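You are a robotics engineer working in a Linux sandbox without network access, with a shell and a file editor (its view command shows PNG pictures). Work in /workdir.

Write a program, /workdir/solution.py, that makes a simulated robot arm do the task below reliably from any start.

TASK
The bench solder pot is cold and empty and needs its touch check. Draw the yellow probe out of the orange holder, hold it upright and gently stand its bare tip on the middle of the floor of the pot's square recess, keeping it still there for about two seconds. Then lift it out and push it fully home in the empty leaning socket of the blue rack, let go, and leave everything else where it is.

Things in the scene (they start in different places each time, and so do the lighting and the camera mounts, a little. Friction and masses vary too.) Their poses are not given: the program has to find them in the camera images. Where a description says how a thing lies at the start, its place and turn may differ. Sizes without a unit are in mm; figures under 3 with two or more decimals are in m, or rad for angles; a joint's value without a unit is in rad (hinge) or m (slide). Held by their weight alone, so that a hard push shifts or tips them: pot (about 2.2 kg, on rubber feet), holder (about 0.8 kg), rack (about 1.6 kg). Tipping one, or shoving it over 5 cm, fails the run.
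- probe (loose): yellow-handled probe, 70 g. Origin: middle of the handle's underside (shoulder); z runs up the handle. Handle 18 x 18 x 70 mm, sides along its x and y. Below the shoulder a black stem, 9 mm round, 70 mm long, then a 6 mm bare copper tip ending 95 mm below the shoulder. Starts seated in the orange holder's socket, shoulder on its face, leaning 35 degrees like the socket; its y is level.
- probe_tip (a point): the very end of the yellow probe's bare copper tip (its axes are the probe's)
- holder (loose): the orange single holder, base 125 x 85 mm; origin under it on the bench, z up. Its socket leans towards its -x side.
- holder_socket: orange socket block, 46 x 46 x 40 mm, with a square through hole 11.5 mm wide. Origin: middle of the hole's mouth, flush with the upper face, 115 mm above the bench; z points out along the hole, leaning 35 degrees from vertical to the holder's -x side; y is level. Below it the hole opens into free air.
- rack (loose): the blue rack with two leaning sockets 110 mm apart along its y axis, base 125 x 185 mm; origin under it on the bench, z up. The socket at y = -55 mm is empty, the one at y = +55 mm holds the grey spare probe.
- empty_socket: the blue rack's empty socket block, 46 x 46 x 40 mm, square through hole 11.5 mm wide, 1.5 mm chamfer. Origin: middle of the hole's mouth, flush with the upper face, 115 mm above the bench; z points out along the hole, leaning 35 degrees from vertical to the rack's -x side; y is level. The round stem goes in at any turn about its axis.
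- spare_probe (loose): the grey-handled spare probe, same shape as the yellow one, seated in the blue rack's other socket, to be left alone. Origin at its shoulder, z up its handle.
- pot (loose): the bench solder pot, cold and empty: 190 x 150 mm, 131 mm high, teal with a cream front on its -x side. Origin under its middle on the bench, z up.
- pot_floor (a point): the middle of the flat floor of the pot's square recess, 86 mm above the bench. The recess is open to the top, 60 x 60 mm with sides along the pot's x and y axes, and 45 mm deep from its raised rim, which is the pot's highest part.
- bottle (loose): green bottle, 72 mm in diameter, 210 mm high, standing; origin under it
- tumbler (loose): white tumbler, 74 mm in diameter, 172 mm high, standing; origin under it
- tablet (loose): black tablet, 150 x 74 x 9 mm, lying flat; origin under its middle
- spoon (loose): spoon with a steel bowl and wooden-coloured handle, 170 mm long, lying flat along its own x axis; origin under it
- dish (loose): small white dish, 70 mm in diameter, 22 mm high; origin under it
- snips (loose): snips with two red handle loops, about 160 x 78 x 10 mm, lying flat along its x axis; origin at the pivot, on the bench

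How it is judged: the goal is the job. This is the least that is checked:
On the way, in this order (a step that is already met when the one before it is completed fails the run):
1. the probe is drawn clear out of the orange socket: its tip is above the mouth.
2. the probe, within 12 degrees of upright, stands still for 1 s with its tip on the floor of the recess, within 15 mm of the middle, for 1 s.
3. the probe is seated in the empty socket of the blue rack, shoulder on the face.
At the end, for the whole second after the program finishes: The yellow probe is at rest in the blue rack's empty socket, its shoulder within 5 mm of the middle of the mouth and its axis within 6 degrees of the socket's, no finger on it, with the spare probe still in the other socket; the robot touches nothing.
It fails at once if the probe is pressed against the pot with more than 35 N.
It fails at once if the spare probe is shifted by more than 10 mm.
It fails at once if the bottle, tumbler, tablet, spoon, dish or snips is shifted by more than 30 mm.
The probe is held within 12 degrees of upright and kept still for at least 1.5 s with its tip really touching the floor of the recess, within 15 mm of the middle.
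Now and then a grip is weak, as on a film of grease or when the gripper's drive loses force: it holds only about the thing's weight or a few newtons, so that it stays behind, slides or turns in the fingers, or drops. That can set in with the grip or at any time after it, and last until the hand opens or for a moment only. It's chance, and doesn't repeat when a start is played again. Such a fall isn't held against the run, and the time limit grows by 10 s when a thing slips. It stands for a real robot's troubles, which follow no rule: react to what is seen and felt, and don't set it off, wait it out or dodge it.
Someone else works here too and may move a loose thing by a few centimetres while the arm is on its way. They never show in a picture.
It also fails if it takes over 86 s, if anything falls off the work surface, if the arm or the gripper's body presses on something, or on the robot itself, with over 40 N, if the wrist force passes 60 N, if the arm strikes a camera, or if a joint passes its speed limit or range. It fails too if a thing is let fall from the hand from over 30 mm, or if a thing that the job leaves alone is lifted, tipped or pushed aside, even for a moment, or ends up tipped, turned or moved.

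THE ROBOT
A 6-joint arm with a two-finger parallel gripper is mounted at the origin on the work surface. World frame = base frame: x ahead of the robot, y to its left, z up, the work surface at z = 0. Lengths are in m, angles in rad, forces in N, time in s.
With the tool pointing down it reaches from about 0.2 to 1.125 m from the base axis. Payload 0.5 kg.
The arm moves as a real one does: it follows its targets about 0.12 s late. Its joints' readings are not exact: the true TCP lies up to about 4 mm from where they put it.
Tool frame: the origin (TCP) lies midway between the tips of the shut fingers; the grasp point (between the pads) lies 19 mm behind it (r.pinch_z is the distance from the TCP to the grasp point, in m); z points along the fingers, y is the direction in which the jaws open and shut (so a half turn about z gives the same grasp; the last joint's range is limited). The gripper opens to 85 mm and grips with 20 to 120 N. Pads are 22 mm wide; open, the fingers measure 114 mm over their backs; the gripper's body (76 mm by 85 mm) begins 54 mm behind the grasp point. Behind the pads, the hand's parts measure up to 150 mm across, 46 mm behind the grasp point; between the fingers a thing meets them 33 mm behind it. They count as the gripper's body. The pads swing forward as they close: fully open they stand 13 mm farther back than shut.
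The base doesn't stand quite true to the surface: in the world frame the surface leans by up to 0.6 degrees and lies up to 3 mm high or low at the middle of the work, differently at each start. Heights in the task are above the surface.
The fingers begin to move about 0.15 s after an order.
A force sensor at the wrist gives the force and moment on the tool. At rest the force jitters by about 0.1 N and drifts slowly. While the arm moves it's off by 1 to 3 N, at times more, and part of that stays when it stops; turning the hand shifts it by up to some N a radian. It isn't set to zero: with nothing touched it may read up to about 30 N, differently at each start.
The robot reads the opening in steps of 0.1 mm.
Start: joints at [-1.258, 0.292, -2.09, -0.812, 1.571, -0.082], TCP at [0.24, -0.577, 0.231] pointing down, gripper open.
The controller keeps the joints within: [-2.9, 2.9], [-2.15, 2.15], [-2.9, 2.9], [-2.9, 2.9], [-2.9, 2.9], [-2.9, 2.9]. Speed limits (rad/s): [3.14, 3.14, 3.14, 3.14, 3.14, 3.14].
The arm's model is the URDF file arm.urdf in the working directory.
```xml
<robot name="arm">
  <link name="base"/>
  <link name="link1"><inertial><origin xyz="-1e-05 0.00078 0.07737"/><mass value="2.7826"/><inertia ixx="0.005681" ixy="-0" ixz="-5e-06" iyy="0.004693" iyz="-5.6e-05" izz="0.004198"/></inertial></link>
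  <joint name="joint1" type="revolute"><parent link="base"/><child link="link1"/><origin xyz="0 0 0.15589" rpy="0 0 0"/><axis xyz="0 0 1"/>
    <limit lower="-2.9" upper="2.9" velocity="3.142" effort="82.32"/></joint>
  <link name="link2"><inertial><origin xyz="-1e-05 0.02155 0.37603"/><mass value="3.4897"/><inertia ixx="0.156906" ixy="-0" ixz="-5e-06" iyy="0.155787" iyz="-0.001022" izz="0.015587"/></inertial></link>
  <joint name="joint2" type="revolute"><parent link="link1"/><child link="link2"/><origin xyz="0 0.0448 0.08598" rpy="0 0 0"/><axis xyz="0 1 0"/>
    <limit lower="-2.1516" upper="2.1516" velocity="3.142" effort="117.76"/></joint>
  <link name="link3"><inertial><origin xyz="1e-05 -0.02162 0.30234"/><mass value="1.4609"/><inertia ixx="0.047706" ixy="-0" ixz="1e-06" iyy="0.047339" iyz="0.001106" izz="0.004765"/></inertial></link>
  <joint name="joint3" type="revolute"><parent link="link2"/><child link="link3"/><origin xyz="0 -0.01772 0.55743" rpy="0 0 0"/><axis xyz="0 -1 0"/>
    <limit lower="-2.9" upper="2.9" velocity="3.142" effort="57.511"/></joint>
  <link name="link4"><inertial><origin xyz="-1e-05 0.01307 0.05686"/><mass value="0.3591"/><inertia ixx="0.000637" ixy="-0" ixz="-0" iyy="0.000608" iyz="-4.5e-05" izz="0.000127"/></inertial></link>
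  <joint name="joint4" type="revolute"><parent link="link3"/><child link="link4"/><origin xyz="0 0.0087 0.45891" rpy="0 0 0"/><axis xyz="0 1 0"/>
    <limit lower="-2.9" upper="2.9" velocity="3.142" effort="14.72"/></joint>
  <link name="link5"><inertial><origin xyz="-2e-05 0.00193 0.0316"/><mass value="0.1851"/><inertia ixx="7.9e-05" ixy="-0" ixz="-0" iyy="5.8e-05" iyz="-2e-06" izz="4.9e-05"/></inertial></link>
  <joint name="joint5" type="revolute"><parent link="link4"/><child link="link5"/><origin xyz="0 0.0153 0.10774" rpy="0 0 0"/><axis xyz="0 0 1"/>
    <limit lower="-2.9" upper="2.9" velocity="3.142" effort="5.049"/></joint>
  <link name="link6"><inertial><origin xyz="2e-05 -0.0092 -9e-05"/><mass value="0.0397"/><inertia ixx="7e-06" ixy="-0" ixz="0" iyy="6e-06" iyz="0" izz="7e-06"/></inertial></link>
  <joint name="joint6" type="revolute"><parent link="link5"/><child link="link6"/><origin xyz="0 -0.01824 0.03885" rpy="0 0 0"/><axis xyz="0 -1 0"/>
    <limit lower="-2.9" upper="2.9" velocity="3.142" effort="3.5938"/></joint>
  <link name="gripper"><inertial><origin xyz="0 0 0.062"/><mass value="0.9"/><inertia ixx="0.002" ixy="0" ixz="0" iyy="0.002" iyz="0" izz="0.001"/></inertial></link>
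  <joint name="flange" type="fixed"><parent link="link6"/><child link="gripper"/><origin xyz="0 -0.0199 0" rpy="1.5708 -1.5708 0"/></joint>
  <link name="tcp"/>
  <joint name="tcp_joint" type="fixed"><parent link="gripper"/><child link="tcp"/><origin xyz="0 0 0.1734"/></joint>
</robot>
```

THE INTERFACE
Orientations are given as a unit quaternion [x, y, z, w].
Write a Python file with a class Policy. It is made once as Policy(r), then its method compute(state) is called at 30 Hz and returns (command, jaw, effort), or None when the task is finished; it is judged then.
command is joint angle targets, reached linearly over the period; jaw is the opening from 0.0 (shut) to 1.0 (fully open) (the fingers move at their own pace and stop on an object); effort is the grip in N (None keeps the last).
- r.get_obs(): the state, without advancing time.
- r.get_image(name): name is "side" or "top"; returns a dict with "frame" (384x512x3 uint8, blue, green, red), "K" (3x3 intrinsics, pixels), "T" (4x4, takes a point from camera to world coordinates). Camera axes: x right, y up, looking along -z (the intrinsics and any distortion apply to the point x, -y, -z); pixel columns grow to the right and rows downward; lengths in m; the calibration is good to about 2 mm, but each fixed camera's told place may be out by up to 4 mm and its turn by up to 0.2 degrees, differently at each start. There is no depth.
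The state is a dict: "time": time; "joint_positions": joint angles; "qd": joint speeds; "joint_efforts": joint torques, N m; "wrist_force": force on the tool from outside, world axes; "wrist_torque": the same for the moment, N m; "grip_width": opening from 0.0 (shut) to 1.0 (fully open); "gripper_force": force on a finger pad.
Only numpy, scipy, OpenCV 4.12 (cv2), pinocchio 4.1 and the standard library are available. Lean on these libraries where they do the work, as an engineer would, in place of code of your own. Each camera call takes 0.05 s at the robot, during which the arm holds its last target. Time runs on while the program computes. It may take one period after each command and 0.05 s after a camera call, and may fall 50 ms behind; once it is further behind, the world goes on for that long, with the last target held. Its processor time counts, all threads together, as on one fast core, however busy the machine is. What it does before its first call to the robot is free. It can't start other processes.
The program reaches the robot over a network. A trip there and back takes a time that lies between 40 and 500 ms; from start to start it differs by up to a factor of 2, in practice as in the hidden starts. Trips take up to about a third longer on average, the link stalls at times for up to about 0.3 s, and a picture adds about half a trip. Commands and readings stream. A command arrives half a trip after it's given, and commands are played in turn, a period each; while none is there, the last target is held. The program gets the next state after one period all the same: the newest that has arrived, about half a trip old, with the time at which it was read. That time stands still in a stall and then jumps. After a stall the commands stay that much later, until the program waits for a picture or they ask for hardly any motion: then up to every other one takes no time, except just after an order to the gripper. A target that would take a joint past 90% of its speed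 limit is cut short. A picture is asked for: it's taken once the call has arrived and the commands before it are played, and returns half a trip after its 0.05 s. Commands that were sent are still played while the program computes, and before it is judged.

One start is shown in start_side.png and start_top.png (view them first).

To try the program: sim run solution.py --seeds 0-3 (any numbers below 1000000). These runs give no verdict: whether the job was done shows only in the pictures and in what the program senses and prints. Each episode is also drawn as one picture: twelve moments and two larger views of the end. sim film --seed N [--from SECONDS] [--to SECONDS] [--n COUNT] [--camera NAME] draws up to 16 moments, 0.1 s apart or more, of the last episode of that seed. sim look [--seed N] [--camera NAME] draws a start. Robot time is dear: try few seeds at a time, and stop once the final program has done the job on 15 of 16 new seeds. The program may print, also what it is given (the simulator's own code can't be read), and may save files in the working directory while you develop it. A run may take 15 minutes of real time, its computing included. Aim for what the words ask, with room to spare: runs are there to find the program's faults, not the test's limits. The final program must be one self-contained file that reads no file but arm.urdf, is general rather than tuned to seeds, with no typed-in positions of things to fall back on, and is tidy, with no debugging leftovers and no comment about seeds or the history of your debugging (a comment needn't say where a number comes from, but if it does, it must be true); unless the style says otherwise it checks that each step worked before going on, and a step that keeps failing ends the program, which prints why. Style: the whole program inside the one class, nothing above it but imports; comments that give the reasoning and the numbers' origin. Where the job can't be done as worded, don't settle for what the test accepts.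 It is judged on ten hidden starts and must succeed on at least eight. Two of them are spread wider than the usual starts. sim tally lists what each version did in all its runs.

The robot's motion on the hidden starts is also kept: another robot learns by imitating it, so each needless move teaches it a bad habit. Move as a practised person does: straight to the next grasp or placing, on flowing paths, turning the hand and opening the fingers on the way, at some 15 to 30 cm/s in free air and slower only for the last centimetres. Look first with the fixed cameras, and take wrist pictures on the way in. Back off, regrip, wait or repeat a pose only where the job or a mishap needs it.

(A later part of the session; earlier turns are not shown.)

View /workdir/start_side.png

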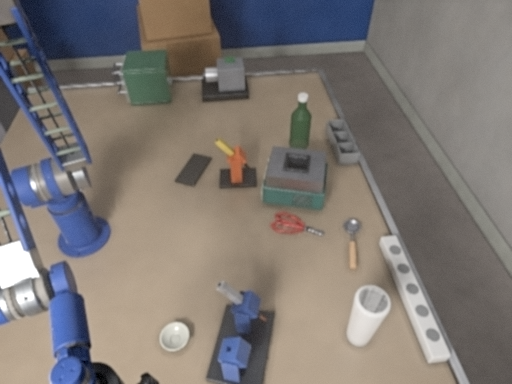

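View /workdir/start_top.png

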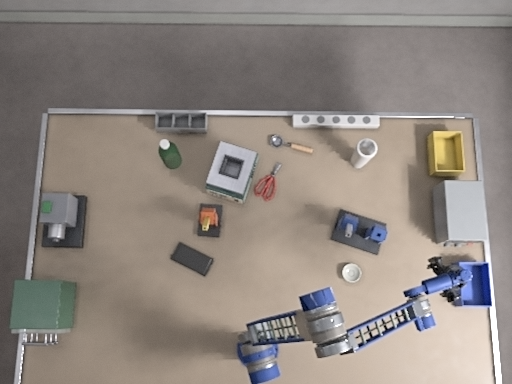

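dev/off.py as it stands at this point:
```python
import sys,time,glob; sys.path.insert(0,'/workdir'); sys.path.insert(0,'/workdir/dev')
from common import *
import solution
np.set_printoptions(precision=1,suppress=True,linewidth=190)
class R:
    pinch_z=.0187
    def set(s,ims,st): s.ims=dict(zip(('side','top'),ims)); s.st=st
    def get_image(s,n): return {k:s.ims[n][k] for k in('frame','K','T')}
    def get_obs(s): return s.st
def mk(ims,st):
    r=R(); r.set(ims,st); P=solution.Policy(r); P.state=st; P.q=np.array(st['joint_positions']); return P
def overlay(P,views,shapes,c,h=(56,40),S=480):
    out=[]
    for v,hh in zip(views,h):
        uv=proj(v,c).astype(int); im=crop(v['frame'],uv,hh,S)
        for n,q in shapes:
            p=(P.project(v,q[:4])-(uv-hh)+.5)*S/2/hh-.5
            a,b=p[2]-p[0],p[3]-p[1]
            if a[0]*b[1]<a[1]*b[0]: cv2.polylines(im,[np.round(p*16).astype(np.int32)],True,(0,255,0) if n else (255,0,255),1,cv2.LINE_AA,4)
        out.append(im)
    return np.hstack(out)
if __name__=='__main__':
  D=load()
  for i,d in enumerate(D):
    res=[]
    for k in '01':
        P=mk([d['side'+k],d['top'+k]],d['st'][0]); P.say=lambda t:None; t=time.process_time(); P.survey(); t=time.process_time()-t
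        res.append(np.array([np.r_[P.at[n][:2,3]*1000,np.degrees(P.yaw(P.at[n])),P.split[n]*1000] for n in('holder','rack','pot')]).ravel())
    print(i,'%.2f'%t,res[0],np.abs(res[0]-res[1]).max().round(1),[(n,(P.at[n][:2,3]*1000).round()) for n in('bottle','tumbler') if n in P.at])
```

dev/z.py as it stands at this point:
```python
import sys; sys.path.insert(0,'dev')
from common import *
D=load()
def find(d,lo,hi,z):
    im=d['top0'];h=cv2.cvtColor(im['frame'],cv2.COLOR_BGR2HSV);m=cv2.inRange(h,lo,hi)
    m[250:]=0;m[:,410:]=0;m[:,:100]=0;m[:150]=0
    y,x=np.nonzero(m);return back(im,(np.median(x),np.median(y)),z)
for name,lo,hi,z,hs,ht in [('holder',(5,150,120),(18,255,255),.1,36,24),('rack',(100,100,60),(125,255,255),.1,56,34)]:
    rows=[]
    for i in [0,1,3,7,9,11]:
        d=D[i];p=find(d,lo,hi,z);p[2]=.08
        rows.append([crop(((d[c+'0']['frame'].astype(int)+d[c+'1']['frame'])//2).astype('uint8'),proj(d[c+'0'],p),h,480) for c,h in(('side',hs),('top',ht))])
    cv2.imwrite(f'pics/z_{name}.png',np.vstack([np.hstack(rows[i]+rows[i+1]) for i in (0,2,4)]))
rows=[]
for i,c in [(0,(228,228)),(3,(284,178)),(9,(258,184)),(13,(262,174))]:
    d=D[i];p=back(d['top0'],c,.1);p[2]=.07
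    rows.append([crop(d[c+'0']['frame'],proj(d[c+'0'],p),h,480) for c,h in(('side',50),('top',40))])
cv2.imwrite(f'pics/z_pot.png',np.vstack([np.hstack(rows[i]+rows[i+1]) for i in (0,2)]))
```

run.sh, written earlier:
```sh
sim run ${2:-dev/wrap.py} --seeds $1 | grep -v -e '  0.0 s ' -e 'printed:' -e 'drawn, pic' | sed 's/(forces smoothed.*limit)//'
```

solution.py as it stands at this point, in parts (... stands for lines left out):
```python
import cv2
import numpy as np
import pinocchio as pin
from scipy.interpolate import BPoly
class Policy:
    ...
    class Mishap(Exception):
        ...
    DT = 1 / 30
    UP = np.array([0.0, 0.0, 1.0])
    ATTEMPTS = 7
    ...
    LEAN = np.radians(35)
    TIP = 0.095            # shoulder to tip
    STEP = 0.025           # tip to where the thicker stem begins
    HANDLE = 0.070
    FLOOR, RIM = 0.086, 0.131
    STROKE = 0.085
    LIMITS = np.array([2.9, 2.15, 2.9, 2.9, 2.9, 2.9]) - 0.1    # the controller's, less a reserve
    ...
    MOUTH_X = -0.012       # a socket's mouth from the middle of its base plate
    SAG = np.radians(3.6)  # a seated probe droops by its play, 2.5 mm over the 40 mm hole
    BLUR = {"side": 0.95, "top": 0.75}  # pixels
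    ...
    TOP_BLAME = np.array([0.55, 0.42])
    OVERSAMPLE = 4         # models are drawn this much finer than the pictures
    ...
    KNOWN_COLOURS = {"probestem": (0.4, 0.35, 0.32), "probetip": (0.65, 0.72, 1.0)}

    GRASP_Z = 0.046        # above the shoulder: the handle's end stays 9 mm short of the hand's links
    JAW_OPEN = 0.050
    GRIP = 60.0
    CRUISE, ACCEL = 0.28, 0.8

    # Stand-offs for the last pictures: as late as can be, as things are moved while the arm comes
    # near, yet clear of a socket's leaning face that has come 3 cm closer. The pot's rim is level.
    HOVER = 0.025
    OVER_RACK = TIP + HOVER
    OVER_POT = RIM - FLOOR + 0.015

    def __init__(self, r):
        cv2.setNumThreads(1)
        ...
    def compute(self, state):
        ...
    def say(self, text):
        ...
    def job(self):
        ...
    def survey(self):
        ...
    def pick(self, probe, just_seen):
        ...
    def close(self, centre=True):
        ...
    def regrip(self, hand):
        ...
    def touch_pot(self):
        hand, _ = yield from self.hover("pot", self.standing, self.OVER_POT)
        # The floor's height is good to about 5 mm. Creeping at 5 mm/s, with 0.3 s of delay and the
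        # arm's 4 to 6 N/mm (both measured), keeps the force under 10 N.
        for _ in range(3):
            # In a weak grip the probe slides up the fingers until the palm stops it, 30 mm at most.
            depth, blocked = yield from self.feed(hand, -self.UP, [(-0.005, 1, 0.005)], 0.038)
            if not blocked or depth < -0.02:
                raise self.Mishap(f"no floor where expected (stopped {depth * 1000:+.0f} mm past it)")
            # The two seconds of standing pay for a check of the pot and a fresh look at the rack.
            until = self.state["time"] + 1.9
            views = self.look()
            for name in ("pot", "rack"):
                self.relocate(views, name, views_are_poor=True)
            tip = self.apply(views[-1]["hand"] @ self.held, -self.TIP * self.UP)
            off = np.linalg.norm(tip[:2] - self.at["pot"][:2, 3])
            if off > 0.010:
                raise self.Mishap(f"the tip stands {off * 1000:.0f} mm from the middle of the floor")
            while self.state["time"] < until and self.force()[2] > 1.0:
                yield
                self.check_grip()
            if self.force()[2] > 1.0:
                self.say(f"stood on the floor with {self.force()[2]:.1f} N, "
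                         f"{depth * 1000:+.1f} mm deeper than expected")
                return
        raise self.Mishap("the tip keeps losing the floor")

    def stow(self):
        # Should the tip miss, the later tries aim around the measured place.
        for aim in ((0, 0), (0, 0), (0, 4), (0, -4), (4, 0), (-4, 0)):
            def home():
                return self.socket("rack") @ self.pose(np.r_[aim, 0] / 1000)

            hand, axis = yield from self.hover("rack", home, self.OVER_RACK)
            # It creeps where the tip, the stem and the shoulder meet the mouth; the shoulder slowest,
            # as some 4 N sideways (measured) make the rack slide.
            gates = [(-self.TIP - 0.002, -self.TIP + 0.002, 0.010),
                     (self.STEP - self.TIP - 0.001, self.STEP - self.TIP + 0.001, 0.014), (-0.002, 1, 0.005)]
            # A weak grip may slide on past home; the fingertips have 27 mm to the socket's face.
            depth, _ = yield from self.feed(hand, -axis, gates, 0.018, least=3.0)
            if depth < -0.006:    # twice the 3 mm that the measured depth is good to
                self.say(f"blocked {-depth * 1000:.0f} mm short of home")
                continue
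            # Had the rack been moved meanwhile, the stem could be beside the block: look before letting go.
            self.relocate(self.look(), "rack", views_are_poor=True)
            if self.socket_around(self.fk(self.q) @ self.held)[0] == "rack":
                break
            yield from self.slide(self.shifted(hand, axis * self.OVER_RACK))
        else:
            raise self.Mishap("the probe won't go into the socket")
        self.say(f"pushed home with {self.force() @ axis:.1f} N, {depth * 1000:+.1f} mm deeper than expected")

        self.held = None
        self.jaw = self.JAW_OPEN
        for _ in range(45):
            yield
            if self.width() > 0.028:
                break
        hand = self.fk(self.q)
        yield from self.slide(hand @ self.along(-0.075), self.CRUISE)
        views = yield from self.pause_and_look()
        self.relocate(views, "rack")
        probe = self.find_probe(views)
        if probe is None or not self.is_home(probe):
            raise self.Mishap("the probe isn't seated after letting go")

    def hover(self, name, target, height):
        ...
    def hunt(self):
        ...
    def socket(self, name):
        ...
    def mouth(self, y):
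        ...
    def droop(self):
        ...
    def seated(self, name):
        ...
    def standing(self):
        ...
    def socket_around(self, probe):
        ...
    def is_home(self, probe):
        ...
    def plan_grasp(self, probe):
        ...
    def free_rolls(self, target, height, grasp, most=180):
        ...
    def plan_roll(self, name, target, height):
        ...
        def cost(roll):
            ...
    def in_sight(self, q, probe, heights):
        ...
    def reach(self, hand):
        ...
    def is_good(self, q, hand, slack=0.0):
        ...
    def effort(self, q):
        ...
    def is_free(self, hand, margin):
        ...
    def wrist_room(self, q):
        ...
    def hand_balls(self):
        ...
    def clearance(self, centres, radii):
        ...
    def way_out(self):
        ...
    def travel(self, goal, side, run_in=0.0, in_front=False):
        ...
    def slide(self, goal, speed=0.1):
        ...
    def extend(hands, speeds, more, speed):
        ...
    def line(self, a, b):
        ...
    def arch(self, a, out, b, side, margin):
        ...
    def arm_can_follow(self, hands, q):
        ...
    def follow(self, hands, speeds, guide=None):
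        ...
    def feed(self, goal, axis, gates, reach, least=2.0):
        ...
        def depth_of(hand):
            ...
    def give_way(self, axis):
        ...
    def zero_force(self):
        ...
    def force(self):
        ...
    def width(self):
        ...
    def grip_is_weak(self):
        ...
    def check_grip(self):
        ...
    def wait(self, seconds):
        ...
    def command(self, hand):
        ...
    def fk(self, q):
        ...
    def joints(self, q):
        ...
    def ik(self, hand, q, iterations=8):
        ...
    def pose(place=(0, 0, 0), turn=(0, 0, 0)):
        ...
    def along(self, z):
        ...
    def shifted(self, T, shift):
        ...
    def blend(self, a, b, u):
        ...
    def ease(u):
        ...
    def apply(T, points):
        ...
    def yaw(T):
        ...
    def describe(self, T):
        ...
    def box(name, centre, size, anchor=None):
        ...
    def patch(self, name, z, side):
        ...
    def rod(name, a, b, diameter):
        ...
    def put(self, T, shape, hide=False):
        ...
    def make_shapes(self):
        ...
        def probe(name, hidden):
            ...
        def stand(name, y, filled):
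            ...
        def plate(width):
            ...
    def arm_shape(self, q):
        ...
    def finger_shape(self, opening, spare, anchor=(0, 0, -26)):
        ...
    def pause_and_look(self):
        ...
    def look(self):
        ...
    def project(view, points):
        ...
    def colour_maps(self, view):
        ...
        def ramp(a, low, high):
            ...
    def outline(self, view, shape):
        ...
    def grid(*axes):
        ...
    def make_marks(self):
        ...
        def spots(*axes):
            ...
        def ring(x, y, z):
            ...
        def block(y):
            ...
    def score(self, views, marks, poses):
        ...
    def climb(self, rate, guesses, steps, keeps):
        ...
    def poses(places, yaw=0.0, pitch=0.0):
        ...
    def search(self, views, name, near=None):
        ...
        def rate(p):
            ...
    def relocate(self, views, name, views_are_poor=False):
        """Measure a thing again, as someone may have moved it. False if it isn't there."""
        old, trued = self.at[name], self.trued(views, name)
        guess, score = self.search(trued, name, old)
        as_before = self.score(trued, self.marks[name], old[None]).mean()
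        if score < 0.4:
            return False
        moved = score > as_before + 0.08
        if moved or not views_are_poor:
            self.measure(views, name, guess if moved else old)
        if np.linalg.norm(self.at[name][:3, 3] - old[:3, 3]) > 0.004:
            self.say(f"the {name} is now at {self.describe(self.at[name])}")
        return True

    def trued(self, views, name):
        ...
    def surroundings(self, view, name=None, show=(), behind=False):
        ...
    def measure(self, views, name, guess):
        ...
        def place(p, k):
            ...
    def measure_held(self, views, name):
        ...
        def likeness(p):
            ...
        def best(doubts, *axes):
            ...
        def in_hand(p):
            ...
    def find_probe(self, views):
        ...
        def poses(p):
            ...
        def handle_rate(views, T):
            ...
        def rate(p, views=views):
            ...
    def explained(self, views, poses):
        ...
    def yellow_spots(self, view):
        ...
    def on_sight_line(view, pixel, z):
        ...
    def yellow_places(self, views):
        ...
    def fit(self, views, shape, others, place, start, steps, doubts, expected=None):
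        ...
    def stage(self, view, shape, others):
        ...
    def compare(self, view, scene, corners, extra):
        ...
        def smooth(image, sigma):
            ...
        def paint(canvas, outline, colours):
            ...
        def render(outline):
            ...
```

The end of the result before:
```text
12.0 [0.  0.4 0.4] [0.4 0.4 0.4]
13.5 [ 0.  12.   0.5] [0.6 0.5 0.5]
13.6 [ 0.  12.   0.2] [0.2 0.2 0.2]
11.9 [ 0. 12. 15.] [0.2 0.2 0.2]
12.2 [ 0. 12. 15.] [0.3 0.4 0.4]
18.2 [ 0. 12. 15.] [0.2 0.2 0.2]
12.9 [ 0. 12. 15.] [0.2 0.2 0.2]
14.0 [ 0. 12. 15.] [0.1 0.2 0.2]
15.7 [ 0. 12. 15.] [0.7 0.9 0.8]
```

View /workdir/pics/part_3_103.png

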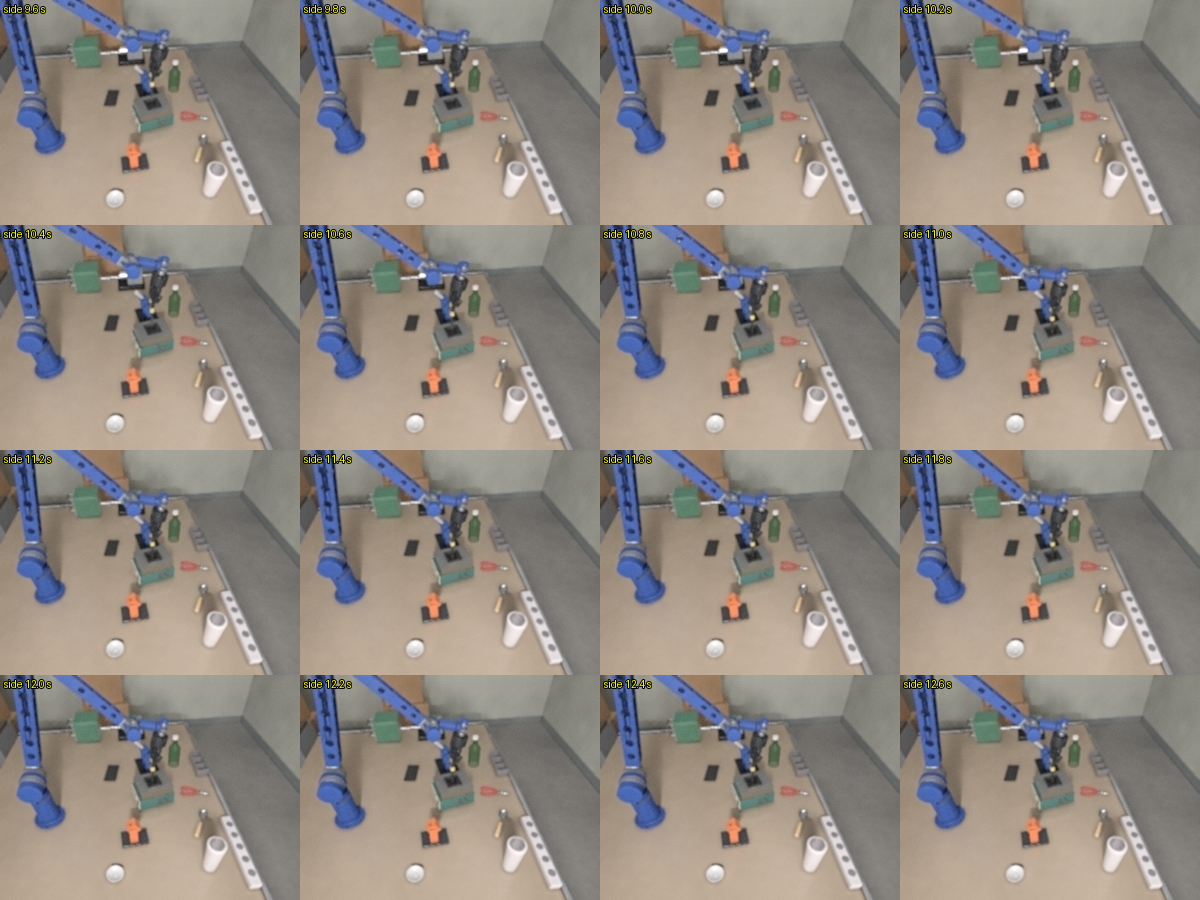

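```bash
cd /workdir && python - <<'E'
exec(open('dev/ed.py').read())
rep('''        # arm's 4 to 6 N/mm (both measured), keeps the force under 10 N.
''','''        # arm's 4 to 6 N/mm (both measured), keeps the force under 10 N. The tip also passes the rim
        # slowly enough to stay under 35 N should the pot be moved at the last moment.
        rim = self.FLOOR - self.RIM
        gates = [(rim - 0.002, rim + 0.001, 0.014), (-0.005, 1, 0.005)]
''')
rep('self.feed(hand, -self.UP, [(-0.005, 1, 0.005)], 0.038)','self.feed(hand, -self.UP, gates, 0.038)')
rep('''            for name in ("pot", "rack"):
                self.relocate(views, name, views_are_poor=True)
''','''            self.relocate(views, "pot")
            self.relocate(views, "rack", views_are_poor=True)
''')
rep('''            if not blocked or depth < -0.02:
                raise self.Mishap(f"no floor where expected (stopped {depth * 1000:+.0f} mm past it)")''','''            if not blocked or depth < -0.02:
                raise self.Mishap(f"no floor where expected (stopped {depth * 1000:+.0f} mm from it)")''')
rep('(-0.002, 1, 0.005)]','(-0.004, 1, 0.006)]')
rep('if depth < -0.006:    # twice the 3 mm that the measured depth is good to','if depth < -0.008:    # the measured depth is good to about 5 mm')
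rep('''    # Stand-offs for the last pictures: as late as can be, as things are moved while the arm comes
    # near, yet clear of a socket's leaning face that has come 3 cm closer. The pot's rim is level.''',
'''    # Stand-offs for the last pictures: as late as can be, since things may be moved on the way, yet
    # clear of a socket's leaning face that has come 3 cm closer. The pot's rim is level.''')
rep('''        """Measure a thing again, as someone may have moved it. False if it isn't there."""''',
'''        """Measure a thing again, as someone may have moved it. False if it isn't there.

        Poor views, in which the arm hides much of it, are only believed about a clear move.
        """''')
save()
E
grep -n "depth > -\|hover(" solution.py; sh dev/run.sh 103,104-106 dev/wrap.py; python dev/plot.py - 
```

View /workdir/pics/plot.png

```text
185:        hand, _ = yield from self.hover("pot", self.standing, self.OVER_POT)
220:            hand, axis = yield from self.hover("rack", home, self.OVER_RACK)
253:    def hover(self, name, target, height):
seed 103: ran (42.63 s, 1.43 s of it while the program computed)
  peaks : {'wrist_N': 10.3, 'joint_speed': 0.4}; upsets: ['pot was moved 18 mm at 10.6 s']
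      5.5 s  gripped at 17.7 mm
      9.1 s  over the pot: tip off by [-2.5  3.3  4.7] mm, 0.6 deg
     12.7 s  the pot is now at [534.1  77.4   0. ] mm, turned 12.6 deg
     12.7 s  mishap: the tip stands 18 mm from the middle of the floor
     14.6 s  over the pot: tip off by [-0.4  0.5 -2. ] mm, 0.4 deg
     20.5 s  stood on the floor with 7.9 N, -2.9 mm deeper than expected
     22.4 s  over the rack: tip off by [ 8.4 -1.1  5. ] mm, 0.8 deg
     24.2 s  blocked 99 mm short of home
     25.6 s  over the rack: tip off by [-6.2  2.9 -1.4] mm, 1.0 deg
     27.6 s  blocked 95 mm short of home
     28.8 s  over the rack: tip off by [-1.9 -1.7  4.5] mm, 2.1 deg
     30.6 s  blocked 98 mm short of home
     32.5 s  over the rack: tip off by [ 3.   4.  -1.8] mm, 1.4 deg
     38.5 s  pushed home with 8.1 N, +0.1 mm deeper than expected
     40.5 s  done: the probe is home in the rack
    /workdir/logs/r1799217294374858.pkl
seed 104: ran (25.76 s, 0.77 s of it while the program computed)
  peaks : {'wrist_N': 9.51, 'joint_speed': 0.39}
      5.0 s  gripped at 17.2 mm
      7.9 s  over the pot: tip off by [-2.3 -0.7 -2.1] mm, 0.1 deg
     13.5 s  stood on the floor with 6.1 N, -3.1 mm deeper than expected
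     16.0 s  over the rack: tip off by [-1.3  5.3 -1.3] mm, 1.8 deg
     21.9 s  pushed home with 9.3 N, -0.0 mm deeper than expected
     23.8 s  done: the probe is home in the rack
    /workdir/logs/r1799217278069333.pkl
seed 105: ran (33.85 s, 1.07 s of it while the program computed)
  peaks : {'wrist_N': 8.3, 'joint_speed': 0.4}; upsets: ['pot was moved 29 mm at 13.3 s']
      6.9 s  gripped at 17.2 mm
      9.7 s  over the pot: tip off by [3.  4.3 4.3] mm, 0.7 deg
     14.1 s  the pot is now at [448.7  22.2   0. ] mm, turned 1.9 deg
     14.1 s  mishap: the tip stands 28 mm from the middle of the floor
     15.8 s  over the pot: tip off by [ 0.9  1.  -0.1] mm, 0.5 deg
     21.8 s  stood on the floor with 7.9 N, -1.9 mm deeper than expected
     24.4 s  over the rack: tip off by [-2.1 -2.8 -0.4] mm, 0.5 deg
     30.1 s  pushed home with 7.3 N, -1.2 mm deeper than expected
     31.9 s  done: the probe is home in the rack
    /workdir/logs/r1799217290067724.pkl
seed 106: ran (29.5 s, 0.7 s of it while the program computed)
  peaks : {'wrist_N': 9.52, 'joint_speed': 0.39}
      5.7 s  gripped at 17.2 mm
      7.1 s  mishap: the grip went weak; the probe was put back and gripped afresh
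     10.4 s  over the pot: tip off by [-0.7  0.6 -1.3] mm, 0.3 deg
     17.1 s  stood on the floor with 7.7 N, +1.3 mm deeper than expected
     19.3 s  over the rack: tip off by [ 0.4 -1.9  0.7] mm, 1.0 deg
     25.4 s  pushed home with 9.4 N, +0.4 mm deeper than expected
     27.3 s  done: the probe is home in the rack
    /workdir/logs/r1799217285470366.pkl
4 run
```

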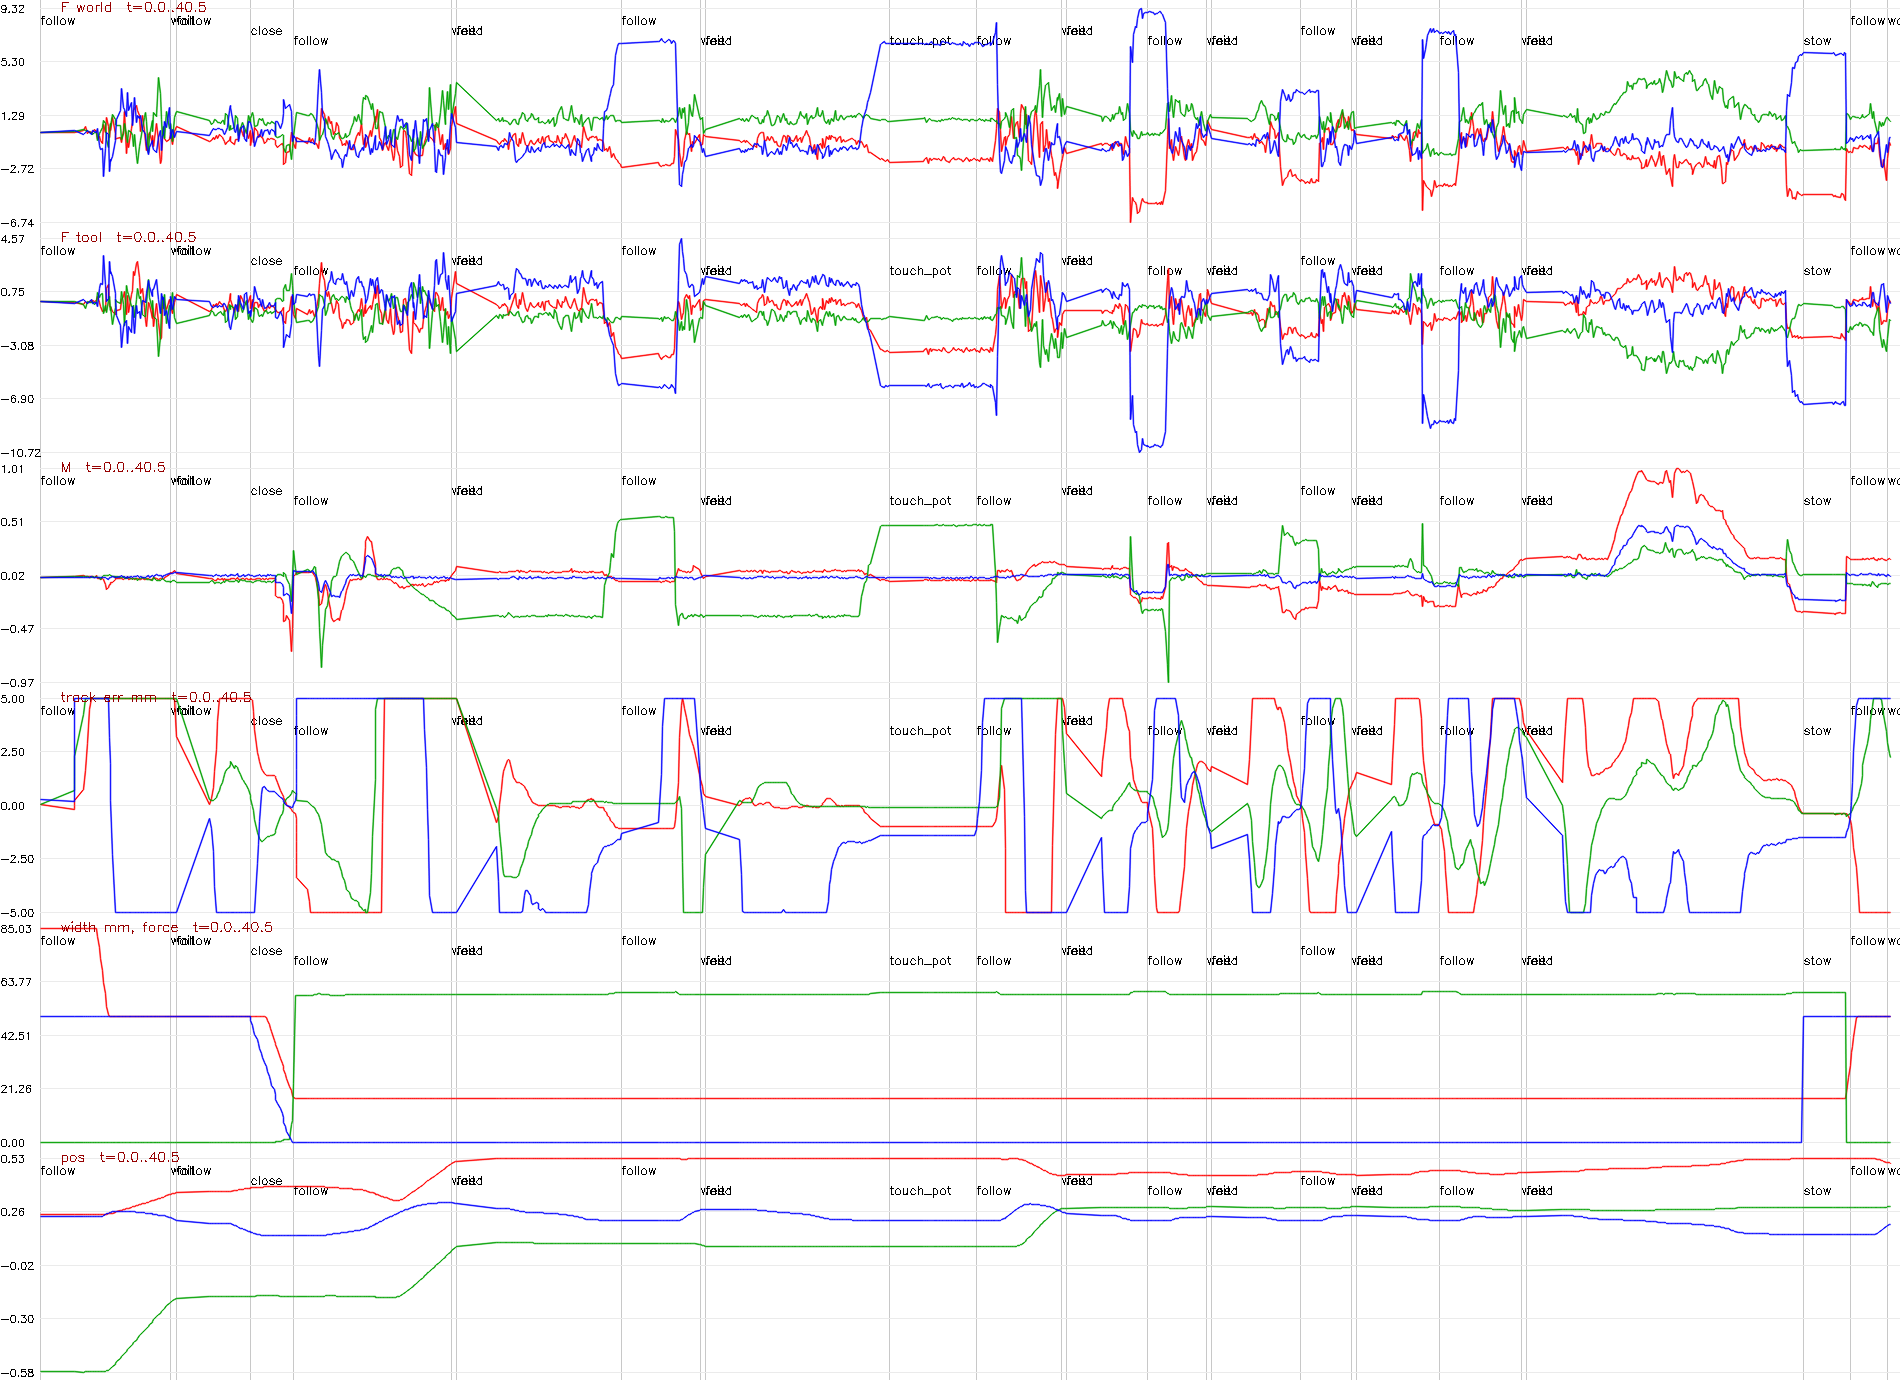

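```bash
cd /workdir && export OMP_NUM_THREADS=1; cat dev/replay.py; python dev/replay.py logs/r1799217294374858.pkl x | tail -22
```

View /workdir/pics/looks.png

```text
from off import *
f=sys.argv[1] if len(sys.argv)>1 and sys.argv[1]!='-' else sorted(glob.glob('logs/r*.pkl'))[-1]
log,pics,said=pickle.load(open(f,'rb'))
rows=[]; P0=mk(pics[0][1],pics[0][3]); P0.look()
for i,(tag,ims,T,st) in enumerate(pics):
    if i==0: continue
    P=mk(ims,st); P.at=dict(st['at']); P.split=dict(st['split']); P.held=st['held']; P.grasped=st.get('grasped'); P.old_lines=P0.old_lines; views=P.look()
    for v,im in zip(views,ims): v['hand']=im['hand']
    c=T[:3,3]+T[:3,2]*.06
    name=min(P.split,key=lambda n:np.linalg.norm(P.at[n][:2,3]-c[:2])); ok=P.relocate(views,name)
    print(tag,name,ok,P.describe(P.at[name]),P.split[name]*1000,'lag',[(v['hand']-T)[:3,3]*1000 for v in views])
    sh=P.put(P.at[name],P.shapes[name]) if len(sys.argv)<3 else []
    if P.held is not None:
        h0=P.held; pr=P.measure_held(views,name); print('  held',h0[:3,3]*1000,P.held[:3,3]*1000,np.degrees(P.held[:2,2]))
    else: pr=P.find_probe(views); print('  found',None if pr is None else P.socket_around(pr))
    if pr is not None: sh=sh+P.put(pr,P.shapes['probe'][:7]+P.shapes['probe'][7::4])
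    if pr is not None: c=pr[:3,3]
    rows.append(overlay(P,P.trued(views,name),sh,c)); cv2.putText(rows[-1],tag,(5,20),0,.7,(255,255,255),2)
rows.append(rows[0]*0)
cv2.imwrite('pics/looks.png',np.vstack([np.hstack(rows[i:i+2]) for i in range(0,len(rows)-1,2)]))
9.1 pot True [534.2  95.3   0. ] mm, turned 12.5 deg [-5.7 -3. ] lag [array([ 0.6, -1.3,  2.4]), array([ 0.8, -0.1,  1. ])]
  held [11.9  0.  25.7] [ 8.4 -3.5 22.9] [-14.6  -0. ]
 13.4 s  the pot is now at [534.1  77.4   0. ] mm, turned 12.6 deg
12.7 pot True [534.1  77.4   0. ] mm, turned 12.6 deg [-5.7 -3. ] lag [array([ 1.1, -0.1,  1.6]), array([ 1.1, -0.1,  1.6])]
  held [ 8.4 -3.4 22.9] [ 8.7 -4.3 23.5] [-14.1   0.1]
14.6 pot True [534.2  77.5   0. ] mm, turned 12.5 deg [-5.7 -3. ] lag [array([ 1.2, -0.1,  1. ]), array([ 0.5, -0.2,  0.3])]
  held [ 8.4 -3.4 22.9] [ 8.6 -3.9 25.1] [-13.9   0.3]
18.6 pot True [534.1  77.4   0. ] mm, turned 12.6 deg [-5.7 -3. ] lag [array([1. , 0.1, 1.4]), array([1. , 0.1, 1.4])]
  held [ 8.6 -3.9 25.2] [15.1  1.4 24.6] [-14.6  -0.1]
22.4 rack True [534.7 348.2   0. ] mm, turned 9.6 deg [-7.8 -2.7] lag [array([-0. ,  1.1,  2. ]), array([-0.4,  0.8,  0.5])]
  held [ 8.6 -3.9 25.2] [13.7 -1.5 19.3] [-14.7   0.4]
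25.6 rack True [536.6 348.9   0. ] mm, turned 10.7 deg [-7.9 -3. ] lag [array([-0.5,  0.8,  2.5]), array([0.1, 0. , 0.4])]
  held [13.7 -1.6 19.2] [11.2 -5.5 23.3] [-14.1   0.1]
28.8 rack True [539.4 349.9   0. ] mm, turned 12.4 deg [-7.8 -2.8] lag [array([-0.4,  0.9,  1.9]), array([ 0., -0.,  0.])]
  held [11.3 -5.5 23.3] [ 9.6 -5.3 21.6] [-15.6   0.3]
32.5 rack True [542.3 351.3   0. ] mm, turned 14.2 deg [-7.8 -2.5] lag [array([-0.6, -1.1,  2.1]), array([-0.2, -0.1,  0.6])]
  held [ 9.6 -5.5 21.7] [17.5 -7.4 24.9] [-14.9   0.3]
38.5 rack True [544.4 350.9   0. ] mm, turned 15.0 deg [-7.5 -2.2] lag [array([0.4, 0.4, 1.5]), array([0.4, 0.4, 1.5])]
 39.2 s  the held probe is hidden; going by where it was
  held [17.5 -7.2 24.9] [17.5 -7.2 24.9] [-14.9   0.2]
40.5 rack True [543.9 352.    0. ] mm, turned 14.7 deg [-8.2 -2.2] lag [array([ 0.8, -0.5, -0.8]), array([ 0. ,  0.1, -0.3])]
  found ('rack', np.float64(0.0004595479327795804))
```

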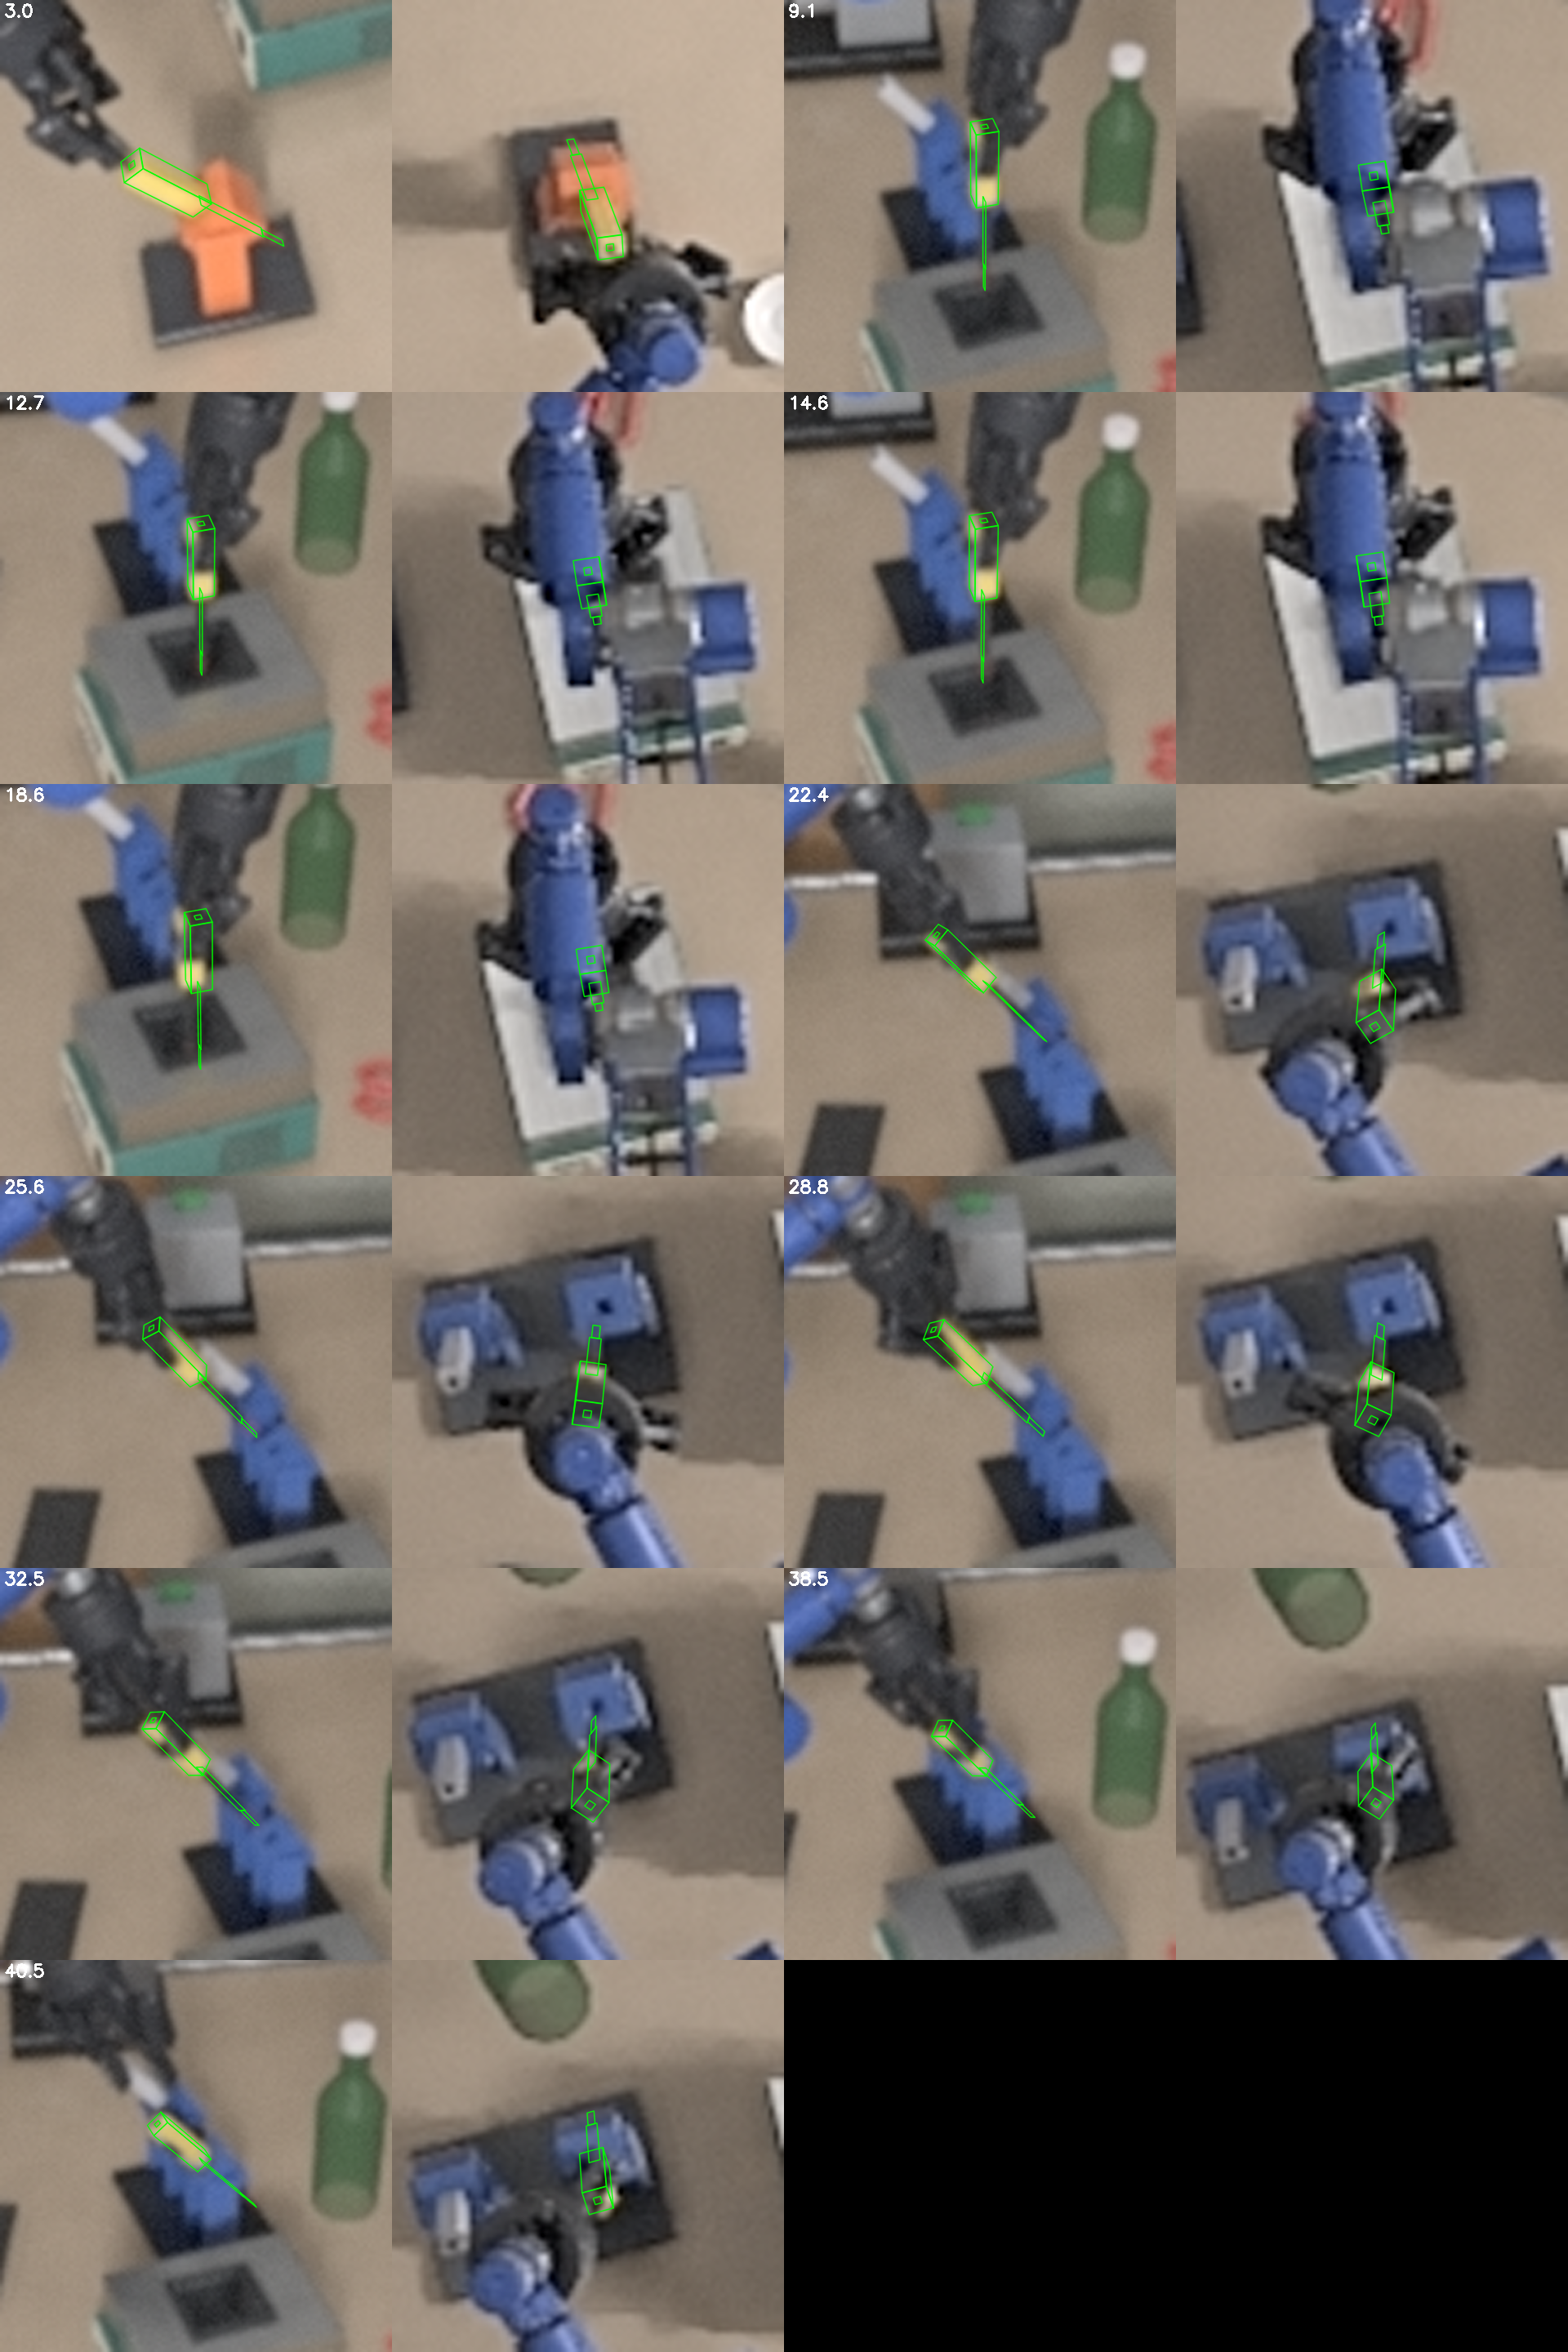

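```bash
cd /workdir && export OMP_NUM_THREADS=1; cat > /tmp/z.py <<'E'
import sys; sys.path.insert(0,'dev')
from off import *
log,pics,said=pickle.load(open('logs/r1799217294374858.pkl','rb'))
P0=mk(pics[0][1],pics[0][3]); P0.look(); rows=[]
for tag,ims,T,st in pics[6:10]:
    P=mk(ims,st); P.at=dict(st['at']); P.split=dict(st['split']); P.held=st['held']; P.grasped=st['grasped']; P.old_lines=P0.old_lines; V=P.look()
    for v,im in zip(V,ims): v['hand']=im['hand']
    P.relocate(V,'rack'); ins=P.in_sight; S=np.linalg.inv(P.socket('rack'))
    tip=lambda pr:(P.apply(S@pr,-.095*P.UP)*1000)
    o=[ins(V[-1]['q'],V[-1]['hand']@P.grasped,(-.075,-.03)),tip(V[-1]['hand']@P.grasped),tip(V[-1]['hand']@pics[6][3]['held'])]
    for m in([1,0],[0,1],[1,1]):
        P.in_sight=lambda *a:m; P.grasped=st['grasped']; pr=P.measure_held(V,'rack'); o.append(tip(pr))
    print(tag,*o)
    c=P.apply(pr,-.055*P.UP); TV=P.trued(V,'rack')
    rows.append(np.hstack([overlay(P,TV,[],c,(24,22),400),overlay(P,TV,P.put(pr,P.shapes['probe'][:7]+P.shapes['probe'][7::4])+P.put(P.socket('rack'),P.patch('h',0,11.5)),c,(24,22),400)]))
cv2.imwrite('pics/t.png',np.vstack(rows))
E
python /tmp/z.py
```

View /workdir/pics/t.png

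```text
22.4 [ True  True] [ 6.1 -1.2 24.1] [ 0.3  1.3 25.4] [ 7.8  2.9 28.5] [-1.2  1.4 26. ] [ 8.2  1.9 29.9]
25.6 [ True  True] [-5.6 -0.8 21.2] [-8.3  4.9 22.5] [-4.6  3.9 24.5] [-6.6 -3.1 21.2] [-4.8  4.9 23.7]
28.8 [ True False] [-6.3 -0.7 25.1] [-6.8  5.6 26.3] [-2.4  3.7 29.6] [-5.3 -2.8 24. ] [-2.   1.6 31.1]
32.5 [ True  True] [ 0.  -8.5 24.1] [-6.3 -7.9 25.5] [ 0.1 -5.1 27.4] [ 2.6  1.3 23.9] [-0.4  1.2 23.1]
```

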